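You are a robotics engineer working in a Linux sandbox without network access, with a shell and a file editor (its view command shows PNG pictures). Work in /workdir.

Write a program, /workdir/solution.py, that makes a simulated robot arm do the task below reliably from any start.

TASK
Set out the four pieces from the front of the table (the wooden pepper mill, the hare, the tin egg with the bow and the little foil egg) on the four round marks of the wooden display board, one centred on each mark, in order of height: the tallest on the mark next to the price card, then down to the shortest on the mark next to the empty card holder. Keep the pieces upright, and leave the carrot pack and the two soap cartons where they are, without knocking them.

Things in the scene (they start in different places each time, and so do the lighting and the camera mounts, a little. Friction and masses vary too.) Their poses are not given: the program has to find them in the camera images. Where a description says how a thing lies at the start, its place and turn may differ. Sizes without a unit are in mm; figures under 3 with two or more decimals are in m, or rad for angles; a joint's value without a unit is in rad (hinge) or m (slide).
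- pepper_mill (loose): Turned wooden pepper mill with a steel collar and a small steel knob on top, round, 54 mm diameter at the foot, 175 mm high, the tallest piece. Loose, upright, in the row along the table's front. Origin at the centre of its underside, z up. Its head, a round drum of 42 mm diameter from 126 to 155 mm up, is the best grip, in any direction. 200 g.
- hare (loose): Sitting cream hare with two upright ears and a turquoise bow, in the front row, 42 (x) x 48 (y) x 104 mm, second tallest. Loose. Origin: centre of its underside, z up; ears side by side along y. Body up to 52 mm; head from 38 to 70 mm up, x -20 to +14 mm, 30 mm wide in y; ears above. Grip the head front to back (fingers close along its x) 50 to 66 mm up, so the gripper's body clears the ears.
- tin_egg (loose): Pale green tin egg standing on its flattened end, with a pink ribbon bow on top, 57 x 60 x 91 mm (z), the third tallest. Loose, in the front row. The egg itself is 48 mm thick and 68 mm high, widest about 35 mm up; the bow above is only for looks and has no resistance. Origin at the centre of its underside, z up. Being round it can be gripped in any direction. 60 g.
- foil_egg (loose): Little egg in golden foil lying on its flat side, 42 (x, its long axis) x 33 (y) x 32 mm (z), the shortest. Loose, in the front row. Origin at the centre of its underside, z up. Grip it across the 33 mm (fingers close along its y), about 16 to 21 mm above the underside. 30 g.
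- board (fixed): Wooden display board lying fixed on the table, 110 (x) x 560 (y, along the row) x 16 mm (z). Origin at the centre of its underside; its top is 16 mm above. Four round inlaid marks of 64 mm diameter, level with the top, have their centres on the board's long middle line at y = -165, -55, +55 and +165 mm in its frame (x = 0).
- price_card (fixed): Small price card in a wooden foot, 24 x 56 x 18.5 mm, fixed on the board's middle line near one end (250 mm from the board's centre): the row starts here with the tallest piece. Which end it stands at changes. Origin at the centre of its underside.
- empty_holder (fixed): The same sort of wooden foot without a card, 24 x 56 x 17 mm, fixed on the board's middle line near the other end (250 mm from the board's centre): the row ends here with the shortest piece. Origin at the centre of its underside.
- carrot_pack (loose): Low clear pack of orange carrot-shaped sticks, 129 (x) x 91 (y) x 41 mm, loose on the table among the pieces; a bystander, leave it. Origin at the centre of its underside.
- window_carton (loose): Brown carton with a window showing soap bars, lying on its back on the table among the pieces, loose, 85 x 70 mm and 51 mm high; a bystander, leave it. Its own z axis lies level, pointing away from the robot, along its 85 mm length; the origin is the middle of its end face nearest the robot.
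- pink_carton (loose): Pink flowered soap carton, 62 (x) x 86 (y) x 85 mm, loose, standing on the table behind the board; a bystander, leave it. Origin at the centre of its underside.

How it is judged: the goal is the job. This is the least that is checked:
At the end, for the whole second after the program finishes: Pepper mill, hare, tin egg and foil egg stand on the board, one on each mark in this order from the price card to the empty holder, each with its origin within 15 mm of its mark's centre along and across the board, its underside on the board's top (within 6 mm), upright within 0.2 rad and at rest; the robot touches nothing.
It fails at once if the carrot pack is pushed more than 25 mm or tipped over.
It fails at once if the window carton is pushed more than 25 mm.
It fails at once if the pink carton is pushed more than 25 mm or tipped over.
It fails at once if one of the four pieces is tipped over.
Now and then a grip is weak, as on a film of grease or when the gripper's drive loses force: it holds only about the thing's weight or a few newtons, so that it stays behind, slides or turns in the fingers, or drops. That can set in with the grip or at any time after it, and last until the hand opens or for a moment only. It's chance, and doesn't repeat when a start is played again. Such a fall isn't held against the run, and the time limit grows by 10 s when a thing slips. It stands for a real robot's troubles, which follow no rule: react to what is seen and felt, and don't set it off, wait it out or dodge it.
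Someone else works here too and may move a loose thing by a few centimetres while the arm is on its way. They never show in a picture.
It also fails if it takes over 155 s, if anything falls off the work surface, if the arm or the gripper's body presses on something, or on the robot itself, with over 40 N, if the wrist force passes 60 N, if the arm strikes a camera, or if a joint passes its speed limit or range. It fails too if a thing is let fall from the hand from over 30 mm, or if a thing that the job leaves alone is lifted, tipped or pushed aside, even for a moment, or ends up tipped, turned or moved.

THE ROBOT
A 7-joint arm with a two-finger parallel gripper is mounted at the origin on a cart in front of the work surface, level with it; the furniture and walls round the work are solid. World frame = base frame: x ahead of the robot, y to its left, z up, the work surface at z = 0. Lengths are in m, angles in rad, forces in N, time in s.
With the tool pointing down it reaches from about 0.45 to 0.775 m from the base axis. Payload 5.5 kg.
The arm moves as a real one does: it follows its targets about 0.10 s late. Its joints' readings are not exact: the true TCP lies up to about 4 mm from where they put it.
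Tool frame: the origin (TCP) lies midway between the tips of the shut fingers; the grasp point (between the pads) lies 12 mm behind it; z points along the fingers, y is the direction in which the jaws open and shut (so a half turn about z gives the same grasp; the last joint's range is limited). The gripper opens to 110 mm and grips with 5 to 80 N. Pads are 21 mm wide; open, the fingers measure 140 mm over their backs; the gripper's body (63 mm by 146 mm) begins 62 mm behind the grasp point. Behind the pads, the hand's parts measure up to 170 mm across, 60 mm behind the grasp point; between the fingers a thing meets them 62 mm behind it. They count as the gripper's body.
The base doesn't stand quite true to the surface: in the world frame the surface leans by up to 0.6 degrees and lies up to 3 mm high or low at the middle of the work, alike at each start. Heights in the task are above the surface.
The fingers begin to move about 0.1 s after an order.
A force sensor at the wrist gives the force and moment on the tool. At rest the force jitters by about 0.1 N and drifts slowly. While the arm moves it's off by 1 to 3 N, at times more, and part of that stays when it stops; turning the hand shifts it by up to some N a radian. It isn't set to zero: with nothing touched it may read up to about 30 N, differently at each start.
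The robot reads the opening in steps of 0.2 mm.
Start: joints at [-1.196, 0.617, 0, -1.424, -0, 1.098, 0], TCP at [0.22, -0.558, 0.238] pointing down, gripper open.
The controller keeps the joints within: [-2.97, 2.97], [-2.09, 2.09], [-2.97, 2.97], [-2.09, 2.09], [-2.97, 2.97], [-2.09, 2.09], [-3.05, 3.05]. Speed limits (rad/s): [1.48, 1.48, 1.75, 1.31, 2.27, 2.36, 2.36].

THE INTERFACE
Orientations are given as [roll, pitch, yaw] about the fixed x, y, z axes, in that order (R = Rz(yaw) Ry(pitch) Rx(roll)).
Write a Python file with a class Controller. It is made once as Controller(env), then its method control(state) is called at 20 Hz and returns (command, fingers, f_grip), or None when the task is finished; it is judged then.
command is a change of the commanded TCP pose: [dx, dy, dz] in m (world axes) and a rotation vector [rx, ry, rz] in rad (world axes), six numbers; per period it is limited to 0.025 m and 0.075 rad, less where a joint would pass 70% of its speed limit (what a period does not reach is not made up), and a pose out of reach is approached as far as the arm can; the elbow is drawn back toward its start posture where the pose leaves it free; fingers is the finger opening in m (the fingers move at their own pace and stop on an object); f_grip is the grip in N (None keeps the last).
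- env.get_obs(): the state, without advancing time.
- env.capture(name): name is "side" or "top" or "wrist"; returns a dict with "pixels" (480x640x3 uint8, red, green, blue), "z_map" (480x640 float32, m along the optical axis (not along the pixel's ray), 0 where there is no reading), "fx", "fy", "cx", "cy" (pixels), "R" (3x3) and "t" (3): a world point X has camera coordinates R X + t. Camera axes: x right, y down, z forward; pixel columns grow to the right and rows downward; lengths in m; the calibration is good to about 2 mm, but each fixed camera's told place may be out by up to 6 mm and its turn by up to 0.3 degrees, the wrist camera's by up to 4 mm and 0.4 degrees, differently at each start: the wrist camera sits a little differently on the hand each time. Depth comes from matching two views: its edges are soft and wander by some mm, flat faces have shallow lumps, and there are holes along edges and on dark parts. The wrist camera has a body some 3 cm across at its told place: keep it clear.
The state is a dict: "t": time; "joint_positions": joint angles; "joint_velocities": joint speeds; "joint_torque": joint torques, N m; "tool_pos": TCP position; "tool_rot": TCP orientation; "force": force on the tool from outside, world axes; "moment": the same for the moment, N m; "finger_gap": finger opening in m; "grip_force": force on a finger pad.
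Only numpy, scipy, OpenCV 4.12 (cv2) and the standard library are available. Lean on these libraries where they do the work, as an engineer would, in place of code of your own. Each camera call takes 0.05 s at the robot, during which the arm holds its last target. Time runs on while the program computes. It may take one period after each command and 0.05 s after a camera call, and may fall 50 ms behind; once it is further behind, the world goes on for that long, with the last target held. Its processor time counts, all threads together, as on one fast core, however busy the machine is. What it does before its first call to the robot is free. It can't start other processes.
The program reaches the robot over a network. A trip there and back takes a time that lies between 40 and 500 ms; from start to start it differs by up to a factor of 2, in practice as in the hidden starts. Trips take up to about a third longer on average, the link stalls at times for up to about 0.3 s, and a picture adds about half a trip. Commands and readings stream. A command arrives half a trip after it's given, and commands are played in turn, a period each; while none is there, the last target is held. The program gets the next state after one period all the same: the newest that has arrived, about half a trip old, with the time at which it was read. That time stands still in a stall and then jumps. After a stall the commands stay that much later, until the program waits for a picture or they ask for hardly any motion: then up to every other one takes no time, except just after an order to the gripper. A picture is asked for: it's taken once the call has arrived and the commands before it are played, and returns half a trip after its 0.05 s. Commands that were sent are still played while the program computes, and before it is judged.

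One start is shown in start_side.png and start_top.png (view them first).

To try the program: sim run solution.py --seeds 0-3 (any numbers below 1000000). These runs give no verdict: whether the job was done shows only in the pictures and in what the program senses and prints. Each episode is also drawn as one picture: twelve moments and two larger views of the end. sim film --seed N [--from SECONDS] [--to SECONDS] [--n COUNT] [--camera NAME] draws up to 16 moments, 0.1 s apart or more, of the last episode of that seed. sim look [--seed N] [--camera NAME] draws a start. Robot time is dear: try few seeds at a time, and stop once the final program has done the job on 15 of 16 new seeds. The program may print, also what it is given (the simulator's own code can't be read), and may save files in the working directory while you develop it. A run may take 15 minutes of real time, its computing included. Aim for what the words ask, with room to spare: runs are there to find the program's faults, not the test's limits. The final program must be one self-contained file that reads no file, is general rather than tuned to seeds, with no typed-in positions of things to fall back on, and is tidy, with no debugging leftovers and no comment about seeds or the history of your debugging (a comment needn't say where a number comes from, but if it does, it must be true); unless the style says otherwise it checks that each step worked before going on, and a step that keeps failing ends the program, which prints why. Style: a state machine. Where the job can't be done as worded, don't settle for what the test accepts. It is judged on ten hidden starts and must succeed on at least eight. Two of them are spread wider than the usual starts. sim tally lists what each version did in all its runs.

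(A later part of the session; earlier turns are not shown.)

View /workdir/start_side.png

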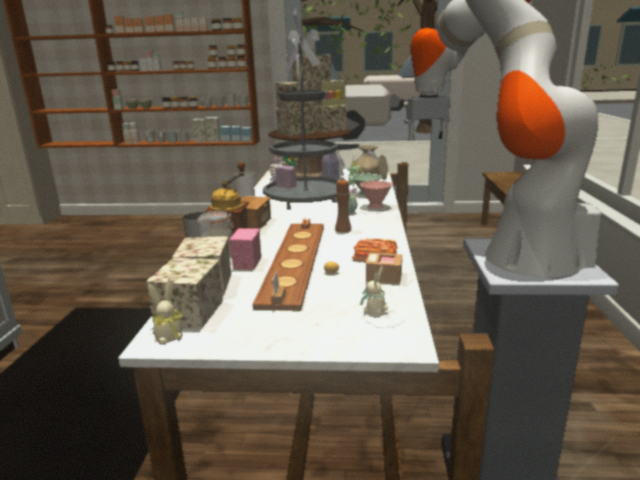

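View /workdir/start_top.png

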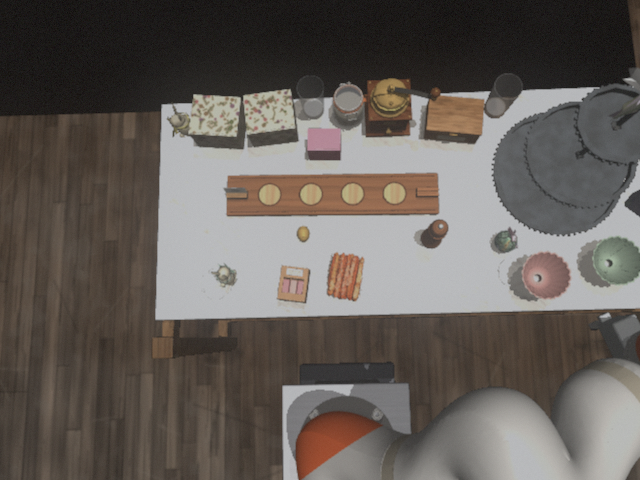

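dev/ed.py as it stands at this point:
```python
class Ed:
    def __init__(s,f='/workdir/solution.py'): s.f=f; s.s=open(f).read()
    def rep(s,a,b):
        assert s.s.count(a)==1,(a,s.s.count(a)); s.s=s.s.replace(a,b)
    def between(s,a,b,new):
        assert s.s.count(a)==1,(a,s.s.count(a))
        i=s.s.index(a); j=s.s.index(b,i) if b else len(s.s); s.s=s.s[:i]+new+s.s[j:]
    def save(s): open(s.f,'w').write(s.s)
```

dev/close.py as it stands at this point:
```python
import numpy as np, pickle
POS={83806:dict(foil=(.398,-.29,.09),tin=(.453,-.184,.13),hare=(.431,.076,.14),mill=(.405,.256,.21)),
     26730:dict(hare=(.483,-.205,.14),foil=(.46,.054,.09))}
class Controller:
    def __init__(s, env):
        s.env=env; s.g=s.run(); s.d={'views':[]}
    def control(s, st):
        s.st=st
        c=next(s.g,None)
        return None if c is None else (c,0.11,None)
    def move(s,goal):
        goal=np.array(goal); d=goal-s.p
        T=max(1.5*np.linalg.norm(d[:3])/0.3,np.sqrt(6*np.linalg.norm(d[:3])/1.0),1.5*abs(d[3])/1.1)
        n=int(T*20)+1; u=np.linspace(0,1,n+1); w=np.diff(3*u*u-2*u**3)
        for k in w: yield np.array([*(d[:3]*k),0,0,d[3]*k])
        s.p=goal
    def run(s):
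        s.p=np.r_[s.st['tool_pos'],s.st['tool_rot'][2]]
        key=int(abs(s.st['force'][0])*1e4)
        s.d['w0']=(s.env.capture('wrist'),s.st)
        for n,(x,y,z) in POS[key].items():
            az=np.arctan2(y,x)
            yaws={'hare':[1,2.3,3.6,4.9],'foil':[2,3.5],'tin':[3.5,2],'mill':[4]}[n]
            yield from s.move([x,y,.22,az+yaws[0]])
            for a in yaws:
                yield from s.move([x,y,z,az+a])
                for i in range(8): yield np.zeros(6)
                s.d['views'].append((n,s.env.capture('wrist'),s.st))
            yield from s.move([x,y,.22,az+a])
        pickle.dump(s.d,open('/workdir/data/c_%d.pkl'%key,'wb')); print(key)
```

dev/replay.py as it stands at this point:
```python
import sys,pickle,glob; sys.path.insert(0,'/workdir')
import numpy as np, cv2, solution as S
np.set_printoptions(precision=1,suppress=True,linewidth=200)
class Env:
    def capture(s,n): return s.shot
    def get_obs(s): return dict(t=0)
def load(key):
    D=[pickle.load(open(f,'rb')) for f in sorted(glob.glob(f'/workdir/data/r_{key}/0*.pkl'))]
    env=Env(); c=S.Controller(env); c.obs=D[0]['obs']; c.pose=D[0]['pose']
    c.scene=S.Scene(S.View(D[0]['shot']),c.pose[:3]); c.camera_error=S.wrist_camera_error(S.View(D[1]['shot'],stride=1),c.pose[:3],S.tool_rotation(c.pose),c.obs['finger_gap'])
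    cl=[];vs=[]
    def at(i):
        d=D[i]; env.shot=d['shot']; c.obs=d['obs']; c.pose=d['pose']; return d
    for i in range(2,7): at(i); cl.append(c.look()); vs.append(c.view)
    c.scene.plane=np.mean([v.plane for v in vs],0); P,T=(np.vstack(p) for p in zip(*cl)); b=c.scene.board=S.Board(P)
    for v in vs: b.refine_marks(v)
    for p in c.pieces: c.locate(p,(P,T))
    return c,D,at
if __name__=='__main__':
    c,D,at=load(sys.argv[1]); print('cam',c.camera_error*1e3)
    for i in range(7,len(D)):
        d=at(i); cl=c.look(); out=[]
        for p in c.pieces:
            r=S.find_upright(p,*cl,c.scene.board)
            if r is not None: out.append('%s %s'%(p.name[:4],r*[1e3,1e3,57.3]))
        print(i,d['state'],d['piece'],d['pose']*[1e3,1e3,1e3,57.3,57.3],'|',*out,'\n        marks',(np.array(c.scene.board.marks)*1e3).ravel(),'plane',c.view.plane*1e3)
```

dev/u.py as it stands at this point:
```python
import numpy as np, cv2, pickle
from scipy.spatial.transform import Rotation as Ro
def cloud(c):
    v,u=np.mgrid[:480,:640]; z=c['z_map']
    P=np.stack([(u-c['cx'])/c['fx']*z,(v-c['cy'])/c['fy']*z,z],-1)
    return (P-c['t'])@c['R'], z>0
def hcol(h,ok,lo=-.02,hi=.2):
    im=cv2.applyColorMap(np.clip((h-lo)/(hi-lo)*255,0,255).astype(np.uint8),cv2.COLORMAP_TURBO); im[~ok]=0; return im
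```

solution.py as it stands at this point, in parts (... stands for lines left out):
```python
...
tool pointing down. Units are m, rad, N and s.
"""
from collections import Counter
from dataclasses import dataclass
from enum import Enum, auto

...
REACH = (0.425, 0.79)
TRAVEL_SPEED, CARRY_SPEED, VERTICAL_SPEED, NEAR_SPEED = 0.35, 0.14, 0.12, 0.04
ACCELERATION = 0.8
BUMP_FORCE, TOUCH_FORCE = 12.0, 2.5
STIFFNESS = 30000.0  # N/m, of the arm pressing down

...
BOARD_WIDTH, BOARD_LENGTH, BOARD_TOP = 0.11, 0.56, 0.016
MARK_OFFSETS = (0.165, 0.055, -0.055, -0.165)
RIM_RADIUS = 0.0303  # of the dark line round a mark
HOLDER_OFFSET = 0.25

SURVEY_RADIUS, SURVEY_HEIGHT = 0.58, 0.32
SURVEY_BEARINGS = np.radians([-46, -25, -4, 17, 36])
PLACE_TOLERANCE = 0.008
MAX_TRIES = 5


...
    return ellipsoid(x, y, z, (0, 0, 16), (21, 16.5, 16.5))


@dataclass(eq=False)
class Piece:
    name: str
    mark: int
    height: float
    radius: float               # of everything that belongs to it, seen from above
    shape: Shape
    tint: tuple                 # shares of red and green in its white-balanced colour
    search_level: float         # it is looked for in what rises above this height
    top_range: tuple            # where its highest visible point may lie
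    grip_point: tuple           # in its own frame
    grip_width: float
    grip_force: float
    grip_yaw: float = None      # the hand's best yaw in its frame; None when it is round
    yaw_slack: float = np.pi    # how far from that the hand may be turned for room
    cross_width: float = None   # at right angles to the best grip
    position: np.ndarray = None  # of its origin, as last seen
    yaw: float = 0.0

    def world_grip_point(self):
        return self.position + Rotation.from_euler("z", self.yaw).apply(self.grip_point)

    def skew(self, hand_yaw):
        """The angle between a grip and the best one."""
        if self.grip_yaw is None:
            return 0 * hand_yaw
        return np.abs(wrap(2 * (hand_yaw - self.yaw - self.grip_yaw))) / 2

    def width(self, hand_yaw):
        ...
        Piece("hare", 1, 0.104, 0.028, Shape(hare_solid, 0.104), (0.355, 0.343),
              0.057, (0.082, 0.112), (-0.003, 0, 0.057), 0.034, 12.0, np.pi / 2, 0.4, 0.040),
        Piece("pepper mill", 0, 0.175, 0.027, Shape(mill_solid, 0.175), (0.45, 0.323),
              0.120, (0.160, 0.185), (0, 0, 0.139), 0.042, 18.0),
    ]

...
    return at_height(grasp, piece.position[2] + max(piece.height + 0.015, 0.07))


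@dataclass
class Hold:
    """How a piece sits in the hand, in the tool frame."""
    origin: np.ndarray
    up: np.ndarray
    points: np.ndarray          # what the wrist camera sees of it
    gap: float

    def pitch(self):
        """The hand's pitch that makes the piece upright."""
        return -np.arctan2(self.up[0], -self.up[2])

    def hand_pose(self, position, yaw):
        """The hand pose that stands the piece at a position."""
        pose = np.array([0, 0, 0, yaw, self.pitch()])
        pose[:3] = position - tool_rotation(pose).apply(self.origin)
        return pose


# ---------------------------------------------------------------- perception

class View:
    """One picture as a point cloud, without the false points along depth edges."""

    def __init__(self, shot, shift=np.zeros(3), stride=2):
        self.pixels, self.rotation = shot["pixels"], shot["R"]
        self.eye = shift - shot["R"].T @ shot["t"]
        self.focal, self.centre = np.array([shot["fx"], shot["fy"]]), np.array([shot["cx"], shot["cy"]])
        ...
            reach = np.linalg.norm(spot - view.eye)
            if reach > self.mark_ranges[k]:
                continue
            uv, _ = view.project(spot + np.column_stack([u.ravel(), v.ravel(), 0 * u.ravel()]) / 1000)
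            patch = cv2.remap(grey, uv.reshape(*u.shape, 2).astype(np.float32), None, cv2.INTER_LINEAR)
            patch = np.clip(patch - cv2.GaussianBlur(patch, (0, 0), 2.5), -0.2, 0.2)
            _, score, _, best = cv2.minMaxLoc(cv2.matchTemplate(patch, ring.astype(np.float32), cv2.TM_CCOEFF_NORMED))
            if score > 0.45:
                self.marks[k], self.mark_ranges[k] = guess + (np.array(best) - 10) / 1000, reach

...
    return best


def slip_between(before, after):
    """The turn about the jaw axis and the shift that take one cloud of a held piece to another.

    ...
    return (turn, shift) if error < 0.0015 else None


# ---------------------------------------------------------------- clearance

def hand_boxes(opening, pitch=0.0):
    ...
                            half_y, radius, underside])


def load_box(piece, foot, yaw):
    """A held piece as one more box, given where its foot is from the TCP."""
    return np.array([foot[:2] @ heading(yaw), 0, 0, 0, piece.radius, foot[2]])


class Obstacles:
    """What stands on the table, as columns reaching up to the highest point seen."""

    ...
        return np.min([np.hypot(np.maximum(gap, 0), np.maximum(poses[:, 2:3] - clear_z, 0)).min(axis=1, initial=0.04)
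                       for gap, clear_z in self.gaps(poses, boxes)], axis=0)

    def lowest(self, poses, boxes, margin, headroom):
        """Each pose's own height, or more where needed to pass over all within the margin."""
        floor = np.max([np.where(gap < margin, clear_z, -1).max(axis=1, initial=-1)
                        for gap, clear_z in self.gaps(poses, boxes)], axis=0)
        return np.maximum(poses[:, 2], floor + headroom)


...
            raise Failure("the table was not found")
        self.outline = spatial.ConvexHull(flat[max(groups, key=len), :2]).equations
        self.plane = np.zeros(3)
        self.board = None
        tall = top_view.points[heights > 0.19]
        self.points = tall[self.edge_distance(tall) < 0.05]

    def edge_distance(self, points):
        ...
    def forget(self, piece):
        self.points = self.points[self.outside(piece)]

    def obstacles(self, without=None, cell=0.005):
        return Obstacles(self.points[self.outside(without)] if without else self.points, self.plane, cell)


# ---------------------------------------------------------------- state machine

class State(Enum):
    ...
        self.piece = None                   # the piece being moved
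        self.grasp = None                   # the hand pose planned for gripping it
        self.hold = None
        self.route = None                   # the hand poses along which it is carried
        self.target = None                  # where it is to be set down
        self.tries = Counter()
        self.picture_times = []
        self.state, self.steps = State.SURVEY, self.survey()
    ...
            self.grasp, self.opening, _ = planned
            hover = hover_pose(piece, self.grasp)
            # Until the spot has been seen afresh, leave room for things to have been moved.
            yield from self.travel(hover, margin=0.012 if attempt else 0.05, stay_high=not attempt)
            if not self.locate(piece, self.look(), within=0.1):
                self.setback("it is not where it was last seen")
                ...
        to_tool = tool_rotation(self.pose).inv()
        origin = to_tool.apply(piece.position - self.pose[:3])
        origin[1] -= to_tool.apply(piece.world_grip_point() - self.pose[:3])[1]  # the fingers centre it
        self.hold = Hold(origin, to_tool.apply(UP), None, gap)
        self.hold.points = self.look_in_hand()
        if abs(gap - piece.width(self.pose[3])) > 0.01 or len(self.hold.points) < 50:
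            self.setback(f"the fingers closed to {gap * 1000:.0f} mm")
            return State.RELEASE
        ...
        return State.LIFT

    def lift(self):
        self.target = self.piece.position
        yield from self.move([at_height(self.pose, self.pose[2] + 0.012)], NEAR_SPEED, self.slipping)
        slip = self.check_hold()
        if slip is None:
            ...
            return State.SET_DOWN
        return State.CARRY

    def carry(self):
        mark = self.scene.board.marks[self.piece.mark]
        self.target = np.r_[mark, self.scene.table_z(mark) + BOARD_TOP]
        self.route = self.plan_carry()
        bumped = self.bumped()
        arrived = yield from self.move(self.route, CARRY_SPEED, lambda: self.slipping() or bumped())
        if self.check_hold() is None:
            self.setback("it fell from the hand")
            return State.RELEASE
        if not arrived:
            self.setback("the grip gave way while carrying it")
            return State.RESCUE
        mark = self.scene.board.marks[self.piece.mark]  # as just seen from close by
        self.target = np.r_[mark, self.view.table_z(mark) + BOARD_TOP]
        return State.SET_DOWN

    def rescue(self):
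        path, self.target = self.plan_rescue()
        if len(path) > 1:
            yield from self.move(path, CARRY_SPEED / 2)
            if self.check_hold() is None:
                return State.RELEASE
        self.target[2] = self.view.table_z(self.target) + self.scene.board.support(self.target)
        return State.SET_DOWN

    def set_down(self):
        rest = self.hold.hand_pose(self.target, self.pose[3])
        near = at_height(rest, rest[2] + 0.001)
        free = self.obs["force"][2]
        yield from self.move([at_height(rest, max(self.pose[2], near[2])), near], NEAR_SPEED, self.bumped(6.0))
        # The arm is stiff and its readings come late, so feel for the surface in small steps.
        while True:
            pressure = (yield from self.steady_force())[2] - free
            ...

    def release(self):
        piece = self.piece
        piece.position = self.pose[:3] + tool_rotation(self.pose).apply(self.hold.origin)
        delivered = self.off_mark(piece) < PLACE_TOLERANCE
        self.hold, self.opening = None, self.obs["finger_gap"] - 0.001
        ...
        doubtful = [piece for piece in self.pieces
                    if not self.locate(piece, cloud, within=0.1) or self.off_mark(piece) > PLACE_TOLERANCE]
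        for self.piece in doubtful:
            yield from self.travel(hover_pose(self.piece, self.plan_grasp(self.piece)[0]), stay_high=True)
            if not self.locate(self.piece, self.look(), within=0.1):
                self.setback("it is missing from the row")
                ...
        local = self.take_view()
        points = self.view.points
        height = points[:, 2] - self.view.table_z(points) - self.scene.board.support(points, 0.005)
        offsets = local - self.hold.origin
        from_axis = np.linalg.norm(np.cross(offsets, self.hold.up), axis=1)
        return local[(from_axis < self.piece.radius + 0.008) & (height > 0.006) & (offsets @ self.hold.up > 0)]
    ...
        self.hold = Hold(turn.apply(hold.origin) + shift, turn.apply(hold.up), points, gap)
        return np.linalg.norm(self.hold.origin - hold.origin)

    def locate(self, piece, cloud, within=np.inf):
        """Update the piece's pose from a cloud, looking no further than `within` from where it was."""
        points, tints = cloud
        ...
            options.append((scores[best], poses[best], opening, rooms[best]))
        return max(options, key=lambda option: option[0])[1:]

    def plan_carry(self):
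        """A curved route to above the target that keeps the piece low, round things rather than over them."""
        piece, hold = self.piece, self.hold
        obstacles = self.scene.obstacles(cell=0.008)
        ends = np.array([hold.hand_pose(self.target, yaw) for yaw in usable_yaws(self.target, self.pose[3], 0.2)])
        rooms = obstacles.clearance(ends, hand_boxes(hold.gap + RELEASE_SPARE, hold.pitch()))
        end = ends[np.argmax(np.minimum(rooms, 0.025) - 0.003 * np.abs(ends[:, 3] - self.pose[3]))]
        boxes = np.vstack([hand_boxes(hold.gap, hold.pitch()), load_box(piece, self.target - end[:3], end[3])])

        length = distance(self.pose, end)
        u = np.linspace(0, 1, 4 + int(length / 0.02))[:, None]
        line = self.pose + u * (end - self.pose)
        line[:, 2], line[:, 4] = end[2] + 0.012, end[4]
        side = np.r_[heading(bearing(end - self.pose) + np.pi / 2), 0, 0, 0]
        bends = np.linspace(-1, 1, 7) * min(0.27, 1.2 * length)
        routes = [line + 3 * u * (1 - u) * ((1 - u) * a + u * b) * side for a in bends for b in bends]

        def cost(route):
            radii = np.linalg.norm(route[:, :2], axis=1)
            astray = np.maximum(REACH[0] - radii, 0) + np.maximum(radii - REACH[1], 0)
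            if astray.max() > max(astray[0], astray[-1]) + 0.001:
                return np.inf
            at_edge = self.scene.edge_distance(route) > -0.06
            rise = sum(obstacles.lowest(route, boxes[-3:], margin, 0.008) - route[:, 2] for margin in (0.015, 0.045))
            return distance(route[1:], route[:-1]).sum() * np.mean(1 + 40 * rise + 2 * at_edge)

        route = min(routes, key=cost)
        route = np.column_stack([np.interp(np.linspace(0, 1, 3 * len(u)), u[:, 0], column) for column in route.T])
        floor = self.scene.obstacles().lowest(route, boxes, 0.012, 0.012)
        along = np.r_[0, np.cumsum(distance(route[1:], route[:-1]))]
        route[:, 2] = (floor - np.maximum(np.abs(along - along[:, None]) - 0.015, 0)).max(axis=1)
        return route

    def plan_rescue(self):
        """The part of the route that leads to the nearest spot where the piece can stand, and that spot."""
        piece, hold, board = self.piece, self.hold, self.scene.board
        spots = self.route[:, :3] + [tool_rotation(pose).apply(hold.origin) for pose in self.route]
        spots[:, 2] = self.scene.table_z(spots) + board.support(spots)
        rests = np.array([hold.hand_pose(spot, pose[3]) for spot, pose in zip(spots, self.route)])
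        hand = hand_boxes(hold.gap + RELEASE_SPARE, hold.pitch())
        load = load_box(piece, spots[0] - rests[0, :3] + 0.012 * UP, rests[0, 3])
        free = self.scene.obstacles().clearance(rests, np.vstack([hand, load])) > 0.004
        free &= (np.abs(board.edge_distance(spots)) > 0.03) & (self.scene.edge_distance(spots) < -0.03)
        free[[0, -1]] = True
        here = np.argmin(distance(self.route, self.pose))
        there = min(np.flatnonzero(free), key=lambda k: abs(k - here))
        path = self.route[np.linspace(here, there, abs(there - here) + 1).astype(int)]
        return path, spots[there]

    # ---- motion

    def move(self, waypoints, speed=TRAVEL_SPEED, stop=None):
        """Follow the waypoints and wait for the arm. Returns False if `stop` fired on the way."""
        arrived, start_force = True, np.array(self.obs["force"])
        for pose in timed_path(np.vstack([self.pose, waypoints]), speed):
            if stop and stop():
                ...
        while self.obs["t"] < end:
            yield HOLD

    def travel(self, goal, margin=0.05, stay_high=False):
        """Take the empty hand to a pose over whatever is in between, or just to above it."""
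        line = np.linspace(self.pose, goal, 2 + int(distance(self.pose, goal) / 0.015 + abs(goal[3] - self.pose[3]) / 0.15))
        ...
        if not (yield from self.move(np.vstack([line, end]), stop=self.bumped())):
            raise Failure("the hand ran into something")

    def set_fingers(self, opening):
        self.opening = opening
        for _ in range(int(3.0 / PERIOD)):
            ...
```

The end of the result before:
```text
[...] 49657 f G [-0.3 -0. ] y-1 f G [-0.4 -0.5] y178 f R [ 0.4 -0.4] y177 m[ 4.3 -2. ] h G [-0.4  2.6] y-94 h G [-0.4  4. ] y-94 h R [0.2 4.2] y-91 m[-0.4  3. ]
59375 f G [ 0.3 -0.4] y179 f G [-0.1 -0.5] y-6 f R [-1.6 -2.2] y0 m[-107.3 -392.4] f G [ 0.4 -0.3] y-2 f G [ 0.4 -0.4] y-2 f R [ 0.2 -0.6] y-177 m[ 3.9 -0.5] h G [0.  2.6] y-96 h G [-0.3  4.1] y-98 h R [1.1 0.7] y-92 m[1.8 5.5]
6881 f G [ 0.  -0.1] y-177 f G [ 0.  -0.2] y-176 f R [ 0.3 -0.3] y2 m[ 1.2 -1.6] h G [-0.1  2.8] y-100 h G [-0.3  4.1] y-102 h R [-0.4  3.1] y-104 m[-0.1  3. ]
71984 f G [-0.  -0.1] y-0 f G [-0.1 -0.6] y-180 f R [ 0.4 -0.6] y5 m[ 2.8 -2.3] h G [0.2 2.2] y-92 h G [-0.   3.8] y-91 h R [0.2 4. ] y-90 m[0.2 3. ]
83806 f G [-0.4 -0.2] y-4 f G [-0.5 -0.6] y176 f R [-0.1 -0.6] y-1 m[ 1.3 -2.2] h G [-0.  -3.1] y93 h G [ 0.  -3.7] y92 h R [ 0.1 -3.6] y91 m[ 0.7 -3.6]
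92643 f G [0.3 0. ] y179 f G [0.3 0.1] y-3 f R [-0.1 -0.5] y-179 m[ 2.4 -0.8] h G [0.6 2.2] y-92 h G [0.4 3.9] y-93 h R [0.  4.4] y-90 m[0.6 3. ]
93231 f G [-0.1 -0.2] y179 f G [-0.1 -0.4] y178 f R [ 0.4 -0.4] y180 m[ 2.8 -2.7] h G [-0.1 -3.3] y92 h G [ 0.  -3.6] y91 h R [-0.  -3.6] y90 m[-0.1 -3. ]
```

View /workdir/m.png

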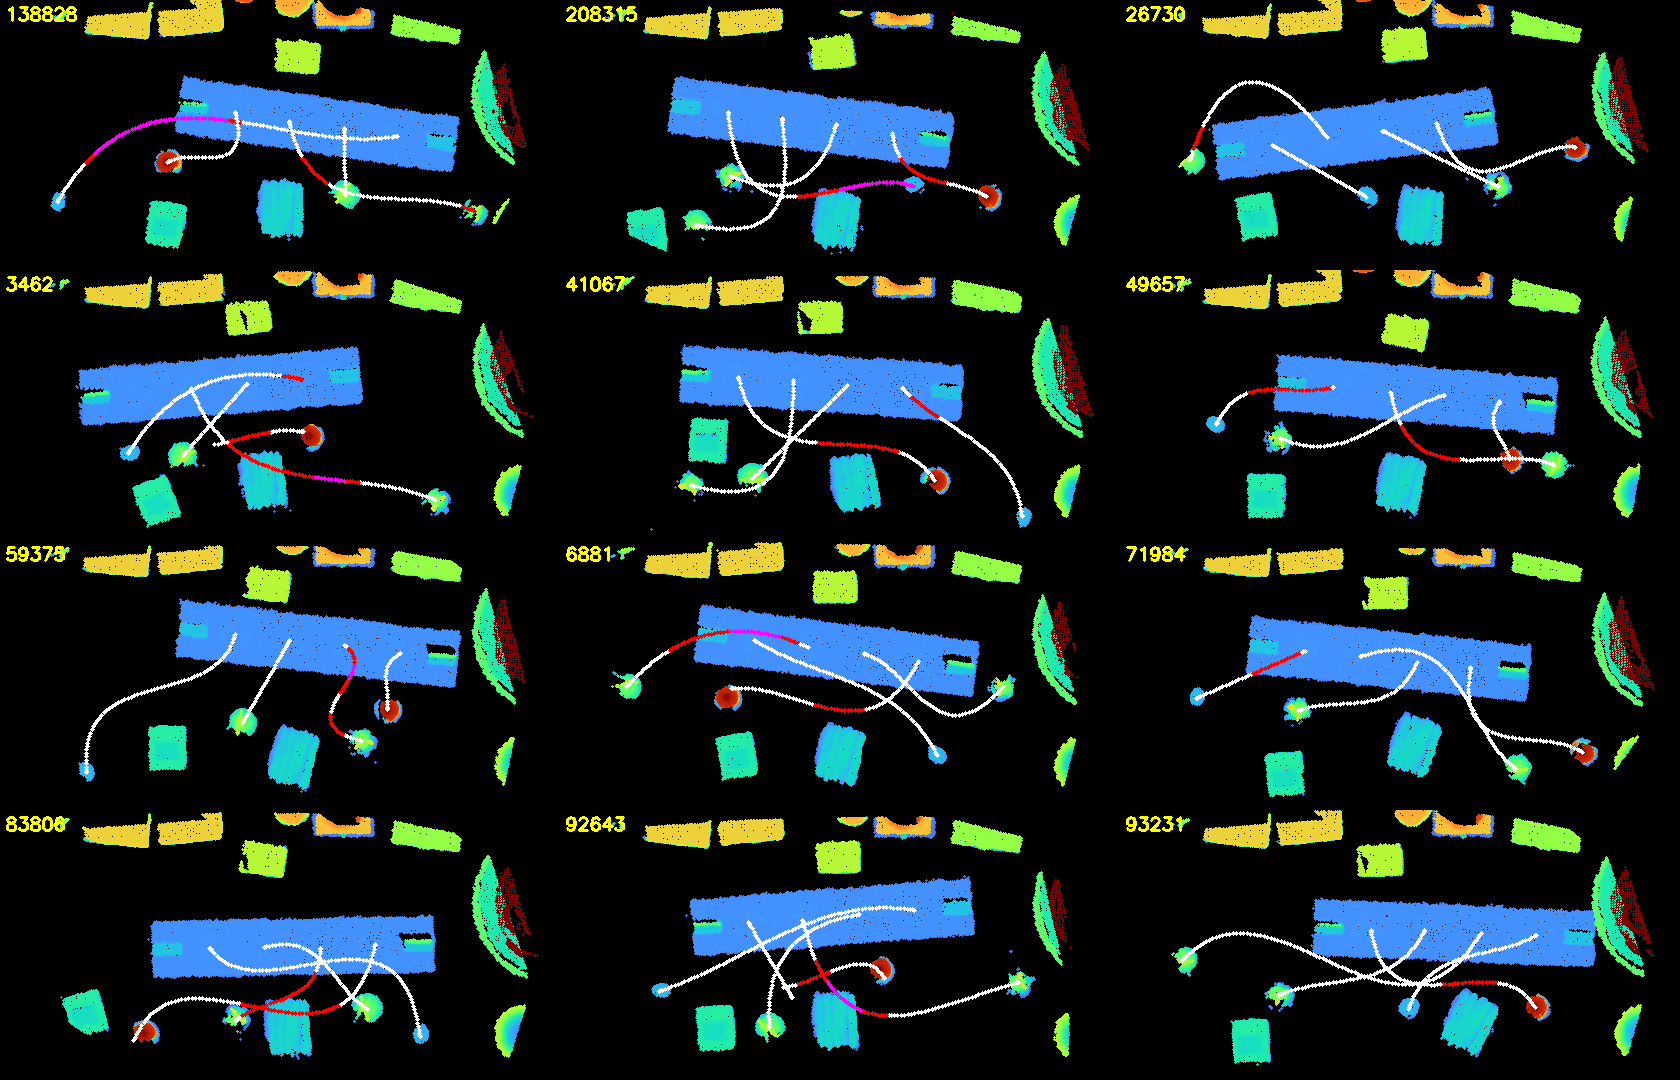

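```bash
cd /workdir/dev; python3 - <<'E'
from ed import Ed
e=Ed(); rep=e.rep
rep("HOLDER_OFFSET = 0.25\n","HOLDER_OFFSET = 0.25\n\nPACK_LENGTH, PACK_WIDTH, PACK_HEIGHT = 0.129, 0.091, 0.041\n")
rep("PLACE_TOLERANCE = 0.008\n","TIGHT_MARGIN, WIDE_MARGIN = 0.012, 0.045  # the wide one allows for a thing having been moved\nHEADROOM = 0.012\nPLACE_TOLERANCE = 0.008\n")
rep("0.042, 18.0)","0.042, 14.0)")
rep("BUMP_FORCE, TOUCH_FORCE = 12.0, 2.5","BUMP_FORCE, TOUCH_FORCE = 12.0, 1.5")
e.between("@dataclass\nclass Hold:","# ---------------------------------------------------------------- perception",'''@dataclass
class Hold:
    """How a piece sits in the hand, in the tool frame.

    A spot is [x, y, z] of the piece's origin in the world, and the hand's yaw.
    """
    origin: np.ndarray
    turn: Rotation
    gap: float
    points: np.ndarray = None   # what the wrist camera sees of it

    def pitch(self):
        """The hand's pitch that makes the piece upright."""
        x, _, z = self.turn.apply(UP)
        return -np.arctan2(x, -z)

    def spot(self, pose):
        return np.r_[pose[:3] + tool_rotation(pose).apply(self.origin), pose[3]]

    def hand_poses(self, spots):
        """The hand poses that have the piece upright at these spots."""
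        angles = np.column_stack([np.full(len(spots), np.pi), np.full(len(spots), self.pitch()), spots[:, 3]])
        tcps = spots[:, :3] - Rotation.from_euler("xyz", angles).apply(self.origin)
        return np.column_stack([tcps, spots[:, 3], angles[:, 1]])


''')
e.between("def slip_between","# ---------------------------------------------------------------- clearance",'''def refit_hold(piece, hold, points):
    """Where the piece has slid and turned to between the pads, or None if the points don't show it.

    The points are matched to the earlier ones and, where new surface shows, to the piece's shape.
    """
    if len(points) < 50:
        return None
    if np.percentile(spatial.cKDTree(points).query(sample(hold.points, 400))[0], 92) < 0.0015:
        return hold
    earlier, probes = spatial.cKDTree(hold.points), sample(points, 250)
    pivot = np.array([0, 0, -PAD_CENTRE])

    def motion(slip):
        turn = Rotation.from_euler("y", slip[2])
        return turn, pivot - turn.apply(pivot) + [slip[0], 0, slip[1]]

    def misfit(slip, probes):
        turn, shift = motion(slip)
        back = turn.inv().apply(probes - shift)
        off_shape = np.abs(piece.shape.distances(hold.turn.inv().apply(back - hold.origin)))
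        return np.minimum(earlier.query(back)[0], off_shape + 0.001)

    def cost(slip):
        return np.log1p((misfit(slip, probes) / 0.002) ** 2).mean() + 0.05 * abs(slip[2]) + 5 * abs(slip[0])

    guesses = sorted(([0, drop, angle] for drop in np.arange(-0.006, 0.025, 0.003)
                      for angle in np.arange(-0.8, 0.81, 0.1)), key=cost)
    fits = [optimize.minimize(cost, guess, method="Nelder-Mead", options={
        "initial_simplex": guess + np.vstack([np.zeros(3), np.diag([0.002, 0.002, 0.06])]), "maxfev": 70})
        for guess in guesses[:3]]
    slip = min(fits, key=lambda fit: fit.fun).x
    matched = misfit(slip, points) < 0.004
    if matched.sum() < max(0.5 * len(points), 0.25 * len(hold.points)):
        return None
    turn, shift = motion(slip)
    return Hold(turn.apply(hold.origin) + shift, turn * hold.turn, hold.gap, points[matched])


def carrot_pack_lid(points):
    """Points covering the lid of the carrot pack's clear box, of which depth shows only the carrots."""
    level = points[np.abs(points[:, 2] - 0.036) < 0.009]
    for group in clusters(level, 0.003, thin=5):
        _, width, length, angle = bounding_box(level[group])
        if not (0.06 < width < 0.13 and 0.09 < length < 0.16):
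            continue
        carrots = level[group]

        def roughness(direction):
            lane = np.rint(carrots[:, :2] @ heading(direction + np.pi / 2) / 0.003).astype(int)
            lane -= lane.min()
            means = np.bincount(lane, carrots[:, 2]) / np.maximum(np.bincount(lane), 1)
            return np.var(carrots[:, 2] - means[lane])

        angle = min(angle + np.linspace(-0.3, 0.3, 21), key=roughness)  # the carrots lie along the box
        axes = np.array([heading(angle), heading(angle + np.pi / 2)])
        local = carrots[:, :2] @ axes.T
        middle = (local.min(axis=0) + local.max(axis=0)) / 2
        half = np.maximum([PACK_LENGTH, PACK_WIDTH], np.ptp(local, axis=0)) / 2 + 0.002
        grid = np.stack(np.meshgrid(np.linspace(-1, 1, 60), np.linspace(-1, 1, 44)), axis=-1).reshape(-1, 2)
        return np.column_stack([(middle + grid * half) @ axes, np.full(len(grid), PACK_HEIGHT + 0.001)])
    return None


''')
e.between("def load_box","class Obstacles",'''def loaded_hand_boxes(piece, hold, opening, sole=0.0):
    """The hand and the upright piece in it, the piece's lowest `sole` left out."""
    x, y, z = tool_rotation([0, 0, 0, 0, hold.pitch()]).apply(hold.origin)
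    return np.vstack([hand_boxes(opening, hold.pitch()), [x, -y, 0, 0, piece.radius, z + sole]])


''')
rep("""    def lowest(self, poses, boxes, margin, headroom):
        \"\"\"Each pose's own height, or more where needed to pass over all within the margin.\"\"\"
""","""    def lowest(self, poses, boxes, margin):
        \"\"\"Each pose's own height, or more where needed to pass over all within the margin.\"\"\"
        margin = np.reshape(margin, (-1, 1))
""")
rep("floor + headroom)","floor + HEADROOM)")
rep("""        self.board = None
        tall""","""        self.board = None
        self.pack_lid = np.zeros((0, 3))
        tall""")
e.between("    def obstacles(self","# ---------------------------------------------------------------- state machine",'''    def solids(self, without=None):
        \"\"\"The points seen, less those of one piece, and the unseen lid of the carrot pack.\"\"\"
        lid = carrot_pack_lid(self.points)
        if lid is not None:
            self.pack_lid = lid
        return np.vstack([self.points[self.outside(without)] if without else self.points, self.pack_lid])

    def obstacles(self, without=None):
        return Obstacles(self.solids(without), self.plane, 0.005)

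    def route_obstacles(self, standing):
        \"\"\"All obstacles, and the loose ones alone. Standing pieces count at full height, thin tips included.\"\"\"
        disc = np.stack(np.meshgrid(*2 * [np.linspace(-1, 1, 15)]), axis=-1).reshape(-1, 2)
        disc = np.column_stack([disc, np.zeros(len(disc))])[np.hypot(*disc.T) <= 1]
        points = np.vstack([self.solids()] + [
            disc * (piece.radius - 0.005) + [*piece.position[:2], self.board.support(piece.position) + piece.height]
            for piece in standing])
        loose = (points[:, 2] > BOARD_TOP + 0.006) & ~self.board.near_holder(points)
        return Obstacles(points, self.plane, 0.007), Obstacles(points[loose], self.plane, 0.007)


''')
rep("""            patch = cv2.remap(grey, uv.reshape(*u.shape, 2).astype(np.float32), None, cv2.INTER_LINEAR)
            patch = np.clip(patch - cv2.GaussianBlur(patch, (0, 0), 2.5), -0.2, 0.2)
""","""            uv = uv.reshape(*u.shape, 2).astype(np.float32)
            patch = cv2.remap(grey, uv, None, cv2.INTER_LINEAR)
            hidden = cv2.remap(view.depth, uv, None, cv2.INTER_NEAREST) < depth.reshape(u.shape) - 0.005
            hidden = cv2.dilate(hidden.astype(np.uint8), np.ones((5, 5), np.uint8))
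            patch = np.clip(patch - cv2.GaussianBlur(patch, (0, 0), 2.5), -0.2, 0.2) * (hidden == 0)
""")
rep("uv, _ = view.project(spot +","uv, depth = view.project(spot +")
rep("if score > 0.45:","if score > 0.4:")
# states
rep("        self.route = None                   # the hand poses along which it is carried\n        self.target = None                  # where it is to be set down\n",
    "        self.route = None                   # the spots along which it is carried\n        self.target = None                  # the spot where it is to be set down\n")
rep("margin=0.012 if attempt else 0.05, stay_high=not attempt)","TIGHT_MARGIN if attempt else WIDE_MARGIN)")
rep("self.plan_grasp(self.piece)[0]), stay_high=True)","self.plan_grasp(self.piece)[0]))")
rep("""        self.hold = Hold(origin, to_tool.apply(UP), None, gap)
        self.hold.points = self.look_in_hand()
""","""        self.hold = Hold(origin, to_tool * Rotation.from_euler("z", piece.yaw), gap)
        points = self.look_in_hand()
        own = np.hypot(*self.hold.turn.inv().apply(points - origin).T[:2]) < piece.radius + 0.005
        self.hold.points = points[own]
""")
rep("self.target = self.piece.position\n","self.target = self.hold.spot(self.pose)\n")
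rep("at_height(self.pose, self.pose[2] + 0.012)], NEAR","at_height(self.pose, self.pose[2] + HEADROOM)], NEAR")
e.between("    def carry(self):","        # The arm is stiff",'''    def carry(self):
        self.route = self.plan_carry()
        bumped = self.bumped()
        arrived = yield from self.move(self.hold.hand_poses(self.route), CARRY_SPEED,
                                       lambda: self.slipping() or bumped())
        if self.check_hold() is None:
            self.setback("it fell from the hand")
            return State.RELEASE
        if not arrived:
            self.setback("it shifted in the hand on the way")
            return State.RESCUE
        self.aim_at(self.scene.board.marks[self.piece.mark])  # as just seen from close by
        return State.SET_DOWN

    def rescue(self):
        path = self.plan_rescue()
        yield from self.move(self.hold.hand_poses(path), CARRY_SPEED / 2)
        if self.check_hold() is None:
            self.setback("it fell from the hand")
            return State.RELEASE
        self.aim_at(path[-1])
        return State.SET_DOWN

    def set_down(self):
        rest = self.hold.hand_poses(self.target[None])[0]
        near = at_height(rest, rest[2] + 0.001)
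        swing_z = max(self.pose[2], near[2] + min(0.008, 0.03 * abs(rest[4] - self.pose[4])))
        free = self.obs["force"][2]
        yield from self.move([at_height(self.pose, swing_z), at_height(rest, swing_z), near],
                             NEAR_SPEED, self.bumped(6.0))
''')
rep("piece.position = self.pose[:3] + tool_rotation(self.pose).apply(self.hold.origin)","piece.position = self.hold.spot(self.pose)[:3]")
e.between("        offsets = local - self.hold.origin","    def locate",'''        reach = max(self.piece.grip_point[2], self.piece.height - self.piece.grip_point[2]) + 0.02
        near = np.hypot(local[:, 0], local[:, 2] + PAD_CENTRE) < reach
        return local[near & (np.abs(local[:, 1]) < self.piece.radius + 0.003) & (height > 0.006)]

    def check_hold(self):
        """Measure how the piece sits in the hand now. Returns how far it moved, or None if it is gone."""
        before, points, gap = self.hold, self.look_in_hand(), self.obs["finger_gap"]
        if gap < 0.6 * self.piece.grip_width:
            return None
        after = refit_hold(self.piece, before, points)
        if after is None and abs(gap - before.gap) > 0.004:
            return None
        if after is None:
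            self.say(f"{self.piece.name}: felt in the hand but not recognised there")
            return np.inf
        self.hold = replace(after, gap=gap)
        return np.linalg.norm(after.origin - before.origin)

    def aim_at(self, point):
        self.target = np.r_[point[:2], self.view.table_z(point) + self.scene.board.support(point), self.pose[3]]

''')
rep("from dataclasses import dataclass","from dataclasses import dataclass, replace")
e.between("    def plan_carry","    # ---- motion",'''    def plan_carry(self):
        """A curved route to above the mark that keeps the piece low, round things rather than over them."""
        piece, hold, scene = self.piece, self.hold, self.scene
        everything, loose = scene.route_obstacles([other for other in self.pieces if other is not piece])
        mark, start = scene.board.marks[piece.mark], hold.spot(self.pose)
        ends = np.array([[*mark, scene.table_z(mark) + BOARD_TOP, yaw] for yaw in usable_yaws(mark, start[3], 0.2)])
        rooms = everything.clearance(hold.hand_poses(ends), hand_boxes(hold.gap + RELEASE_SPARE, hold.pitch()))
        end = ends[np.argmax(np.minimum(rooms, 0.035) - 0.003 * np.abs(ends[:, 3] - start[3]))]
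        boxes, length = loaded_hand_boxes(piece, hold, hold.gap), distance(start, end)
        sideways = np.r_[heading(bearing(end - start) + np.pi / 2), 0, 0]

        def curve(bends, spacing):
            u = np.linspace(0, 1, 4 + int((length + np.abs(bends).sum() / 2) / spacing))[:, None]
            route = start + u * (end - start) + 3 * u * (1 - u) * ((1 - u) * bends[0] + u * bends[1]) * sideways
            route[:, 2] = end[2] + HEADROOM
            return route

        def rise(route, obstacles):
            poses = hold.hand_poses(route)
            from_ends = np.minimum(distance(route, start), distance(route, end))
            margin = np.minimum(TIGHT_MARGIN + from_ends / 2, WIDE_MARGIN) if obstacles is loose else TIGHT_MARGIN
            return obstacles.lowest(poses, boxes, margin) - poses[:, 2]

        def cost(bends):
            route = curve(bends, 0.02)
            radii = np.linalg.norm(route[:, :2], axis=1)
            astray = np.maximum(REACH[0] - radii, 0) + np.maximum(radii - REACH[1], 0)
            if astray.max() > max(astray[0], astray[-1]) + 0.001:
                return np.inf
            hazards = 60 * rise(route, loose) + 3 * (scene.edge_distance(route) > -0.06) \\
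                + scene.board.near_holder(route)
            return distance(route[1:], route[:-1]).sum() * (1 + hazards.mean())

        bends = np.linspace(-1, 1, 7) * min(0.27, 1.2 * length)
        route = curve(min(([a, b] for a in bends for b in bends), key=cost), 0.005)
        floor = route[:, 2] + np.maximum(rise(route, everything), rise(route, loose))
        along = np.r_[0, np.cumsum(distance(route[1:], route[:-1]))]
        route[:, 2] = (floor - np.maximum(np.abs(along - along[:, None]) - 0.015, 0)).max(axis=1)
        return route

    def plan_rescue(self):
        """The part of the route that leads to the nearest spot where the piece can stand."""
        hold, scene = self.hold, self.scene
        spots = self.route.copy()
        spots[:, 2] = scene.table_z(spots) + scene.board.support(spots)
        boxes = loaded_hand_boxes(self.piece, hold, hold.gap + RELEASE_SPARE, sole=0.012)
        free = scene.obstacles().clearance(hold.hand_poses(spots), boxes) > 0.006
        free &= (np.abs(scene.board.edge_distance(spots)) > 0.03) & (scene.edge_distance(spots) < -0.03)
        free[[0, -1]] = True
        here = np.argmin(distance(self.route, self.pose))
        there = min(np.flatnonzero(free), key=lambda k: abs(k - here))
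        return self.route[np.linspace(here, there, abs(there - here) + 1).round().astype(int)]

''')
e.between("    def travel(self","    def set_fingers",'''    def travel(self, goal, margin=WIDE_MARGIN):
        """Take the empty hand over whatever is in the way to a pose, or as low above it as the margin allows."""
        count = 2 + int(distance(self.pose, goal) / 0.015 + abs(goal[3] - self.pose[3]) / 0.15)
        line = np.linspace(self.pose, goal, count)
        radii = np.linalg.norm(line[:, :2], axis=1, keepdims=True)
        line[:, :2] *= np.maximum(radii, min(REACH[0], radii[0, 0], radii[-1, 0])) / radii
        line[:, 2] = min(self.pose[2], goal[2])
        boxes = np.vstack([hand_boxes(self.obs["finger_gap"]), hand_boxes(self.opening)])
        floor = self.scene.route_obstacles(self.pieces)[0].lowest(line, boxes, margin)
        end = at_height(goal, max(floor[-1], goal[2]))
        cruise = floor.max()
        line[:, 2] = np.linspace(max(cruise, self.pose[2]), max(cruise, end[2]), count)
        for leg in (line[:1], line[1:], end[None]):
            if np.abs(leg - self.pose).max() > 1e-4 and not (yield from self.move(leg, stop=self.bumped())):
                raise Failure("the hand ran into something")

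''')
e.save()
E
cat > t4.py <<'E'
from replay import *
import os,time
from u import hcol
ims=[]
for key in sorted(k[2:] for k in os.listdir('../data') if k.startswith('r_')):
    c,D,at=load(key); out=[]
    t=time.process_time(); P=c.scene.solids(); t=time.process_time()-t; lid=c.scene.pack_lid
    ce=lid[:,:2].mean(0); i=min(range(2,7),key=lambda i:abs(S.bearing(D[i]['pose'])-S.bearing(ce))); at(i); c.look(); v=c.view
    y,x=np.mgrid[-130:130,-130:130]/1500; W=ce+np.c_[-y.ravel(),-x.ravel()]
    uv,_=v.project(np.c_[W,0*W[:,0]+.028]); im=cv2.remap(v.pixels[...,::-1].copy(),uv.reshape(260,260,2).astype(np.float32),None,cv2.INTER_CUBIC)
    cv2.polylines(im,[((ce-lid[[0,59,-1,-60],:2])[:,::-1]*1500+130).astype(np.int32)],True,(0,255,0)); ims.append(im)
    for i in range(7,len(D)):
        d=at(i); p=[p for p in c.pieces if p.name==d['piece']][0]; c.piece=p
        if d['state']=='GRIP' and d['obs']['grip_force']>1:
            to=S.tool_rotation(c.pose).inv(); o=to.apply(p.position-c.pose[:3]); o[1]-=to.apply(p.world_grip_point()-c.pose[:3])[1]
            c.hold=S.Hold(o,to*S.Rotation.from_euler('z',p.yaw),d['obs']['finger_gap']); pts=c.look_in_hand()
            c.hold.points=pts[np.hypot(*c.hold.turn.inv().apply(pts-o).T[:2])<p.radius+.005]; c.scene.forget(p)
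        elif d['state'] in('LIFT','CARRY','SET_DOWN'):
            m0=np.array(c.scene.board.marks[p.mark]); t=time.process_time(); r=c.check_hold(); t=time.process_time()-t
            if r!=0: out.append('[%s %s moved %s pitch %.2f z %.1f t %.2f]'%(p.name,d['state'],r and round(r*1e3,1),c.hold.pitch(),c.hold.origin[2]*1e3,t))
            if d['state']=='CARRY': out.append('m%.1f/%.2f'%(1e3*S.distance(m0,c.scene.board.marks[p.mark]),c.scene.board.mark_ranges[p.mark]))
            if d['state']=='LIFT': t=time.process_time(); r=c.plan_carry(); out.append('%s h%.0f t%.2f'%(p.name[:1],r[:,2].max()*1e3,time.process_time()-t))
        else:
            m0=np.array(c.scene.board.marks[p.mark]); c.locate(p,c.look())
            if d['state']=='RELEASE': out.append('r%.1f |'%(1e3*S.distance(m0,c.scene.board.marks[p.mark])))
    print(key,*out)
cv2.imwrite('../m.png',np.vstack([np.hstack(ims[i:i+6]) for i in range(0,12,6)]))
E
OMP_NUM_THREADS=1 python3 t4.py
```

View /workdir/m.png

```text
138828 r0.0 | f h108 t0.18 m2.2/0.18 r0.0 | t h32 t0.09 m0.0/0.20 r0.0 | p h46 t0.05 m0.0/0.29 r0.0 | h h101 t0.12 m0.0/0.20 r0.0 |
208315 t h64 t0.09 m1.4/0.19 r0.0 | h h55 t0.08 m0.0/0.19 r0.0 | p h82 t0.09 m0.0/0.23 r0.0 | f h125 t0.14 m1.0/0.18 r0.0 |
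26730 r0.0 | f h29 t0.12 m1.0/0.18 r0.0 | t h42 t0.13 m0.0/0.17 r0.0 | h h29 t0.10 m0.0/0.17 r0.0 | p h32 t0.07 m0.0/0.20 r0.0 |
3462 f h109 t0.13 m0.0/0.20 r0.0 | t h30 t0.09 m1.0/0.19 r0.0 | h h117 t0.12 m1.0/0.21 r0.0 | p h60 t0.06 [pepper mill CARRY moved 42.7 pitch -0.24 z 115.4 t 0.40] m0.0/0.21 r0.0 |
41067 f h49 t0.12 m1.0/0.18 r0.0 | t h31 t0.09 m1.0/0.19 r0.0 | h h62 t0.09 m1.0/0.21 r0.0 | p h62 t0.07 m0.0/0.33 r0.0 |
49657 f h45 t0.17 m5.0/0.18 r0.0 | h h60 t0.12 m5.1/0.21 r0.0 | p h34 t0.06 m0.0/0.26 r0.0 | t h110 t0.17 m1.0/0.19 r0.0 |
59375 r0.0 | f h28 t0.13 m3.6/0.18 r0.0 | t h29 t0.17 m0.0/0.19 r0.0 | [hare LIFT moved 1.8 pitch 0.02 z 46.3 t 0.26] h h71 t0.10 m2.0/0.22 r0.0 | p h31 t0.06 m1.0/0.29 r0.0 |
6881 f h31 t0.13 m2.0/0.18 r0.0 | t h90 t0.12 m2.0/0.19 r0.0 | h h83 t0.11 m2.2/0.21 r0.0 | p h55 t0.09 m0.0/0.26 r0.0 |
71984 f h42 t0.10 m2.8/0.17 r0.0 | t h35 t0.14 m1.0/0.19 r0.0 | h h53 t0.13 m1.0/0.21 r0.0 | p h75 t0.09 m0.0/0.26 r0.0 |
83806 f h96 t0.20 m2.8/0.18 r0.0 | t h30 t0.16 m1.0/0.19 r0.0 | h h56 t0.11 m2.0/0.21 r0.0 | p h56 t0.10 m4.2/0.29 r0.0 |
Traceback (most recent call last):
  File "/workdir/dev/t4.py", line 19, in <module>
    m0=np.array(c.scene.board.marks[p.mark]); t=time.process_time(); r=c.check_hold(); t=time.process_time()-t
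                                                                       ~~~~~~~~~~~~^^
  File "/workdir/solution.py", line 964, in check_hold
    after = refit_hold(self.piece, before, points)
  File "/workdir/solution.py", line 477, in refit_hold
    if np.percentile(spatial.cKDTree(points).query(sample(hold.points, 400))[0], 92) < 0.0015:
       ~~~~~~~~~~~~~^^^^^^^^^^^^^^^^^^^^^^^^^^^^^^^^^^^^^^^^^^^^^^^^^^^^^^^^^^^^^^^^
IndexError: index -1 is out of bounds for axis 0 with size 0
```

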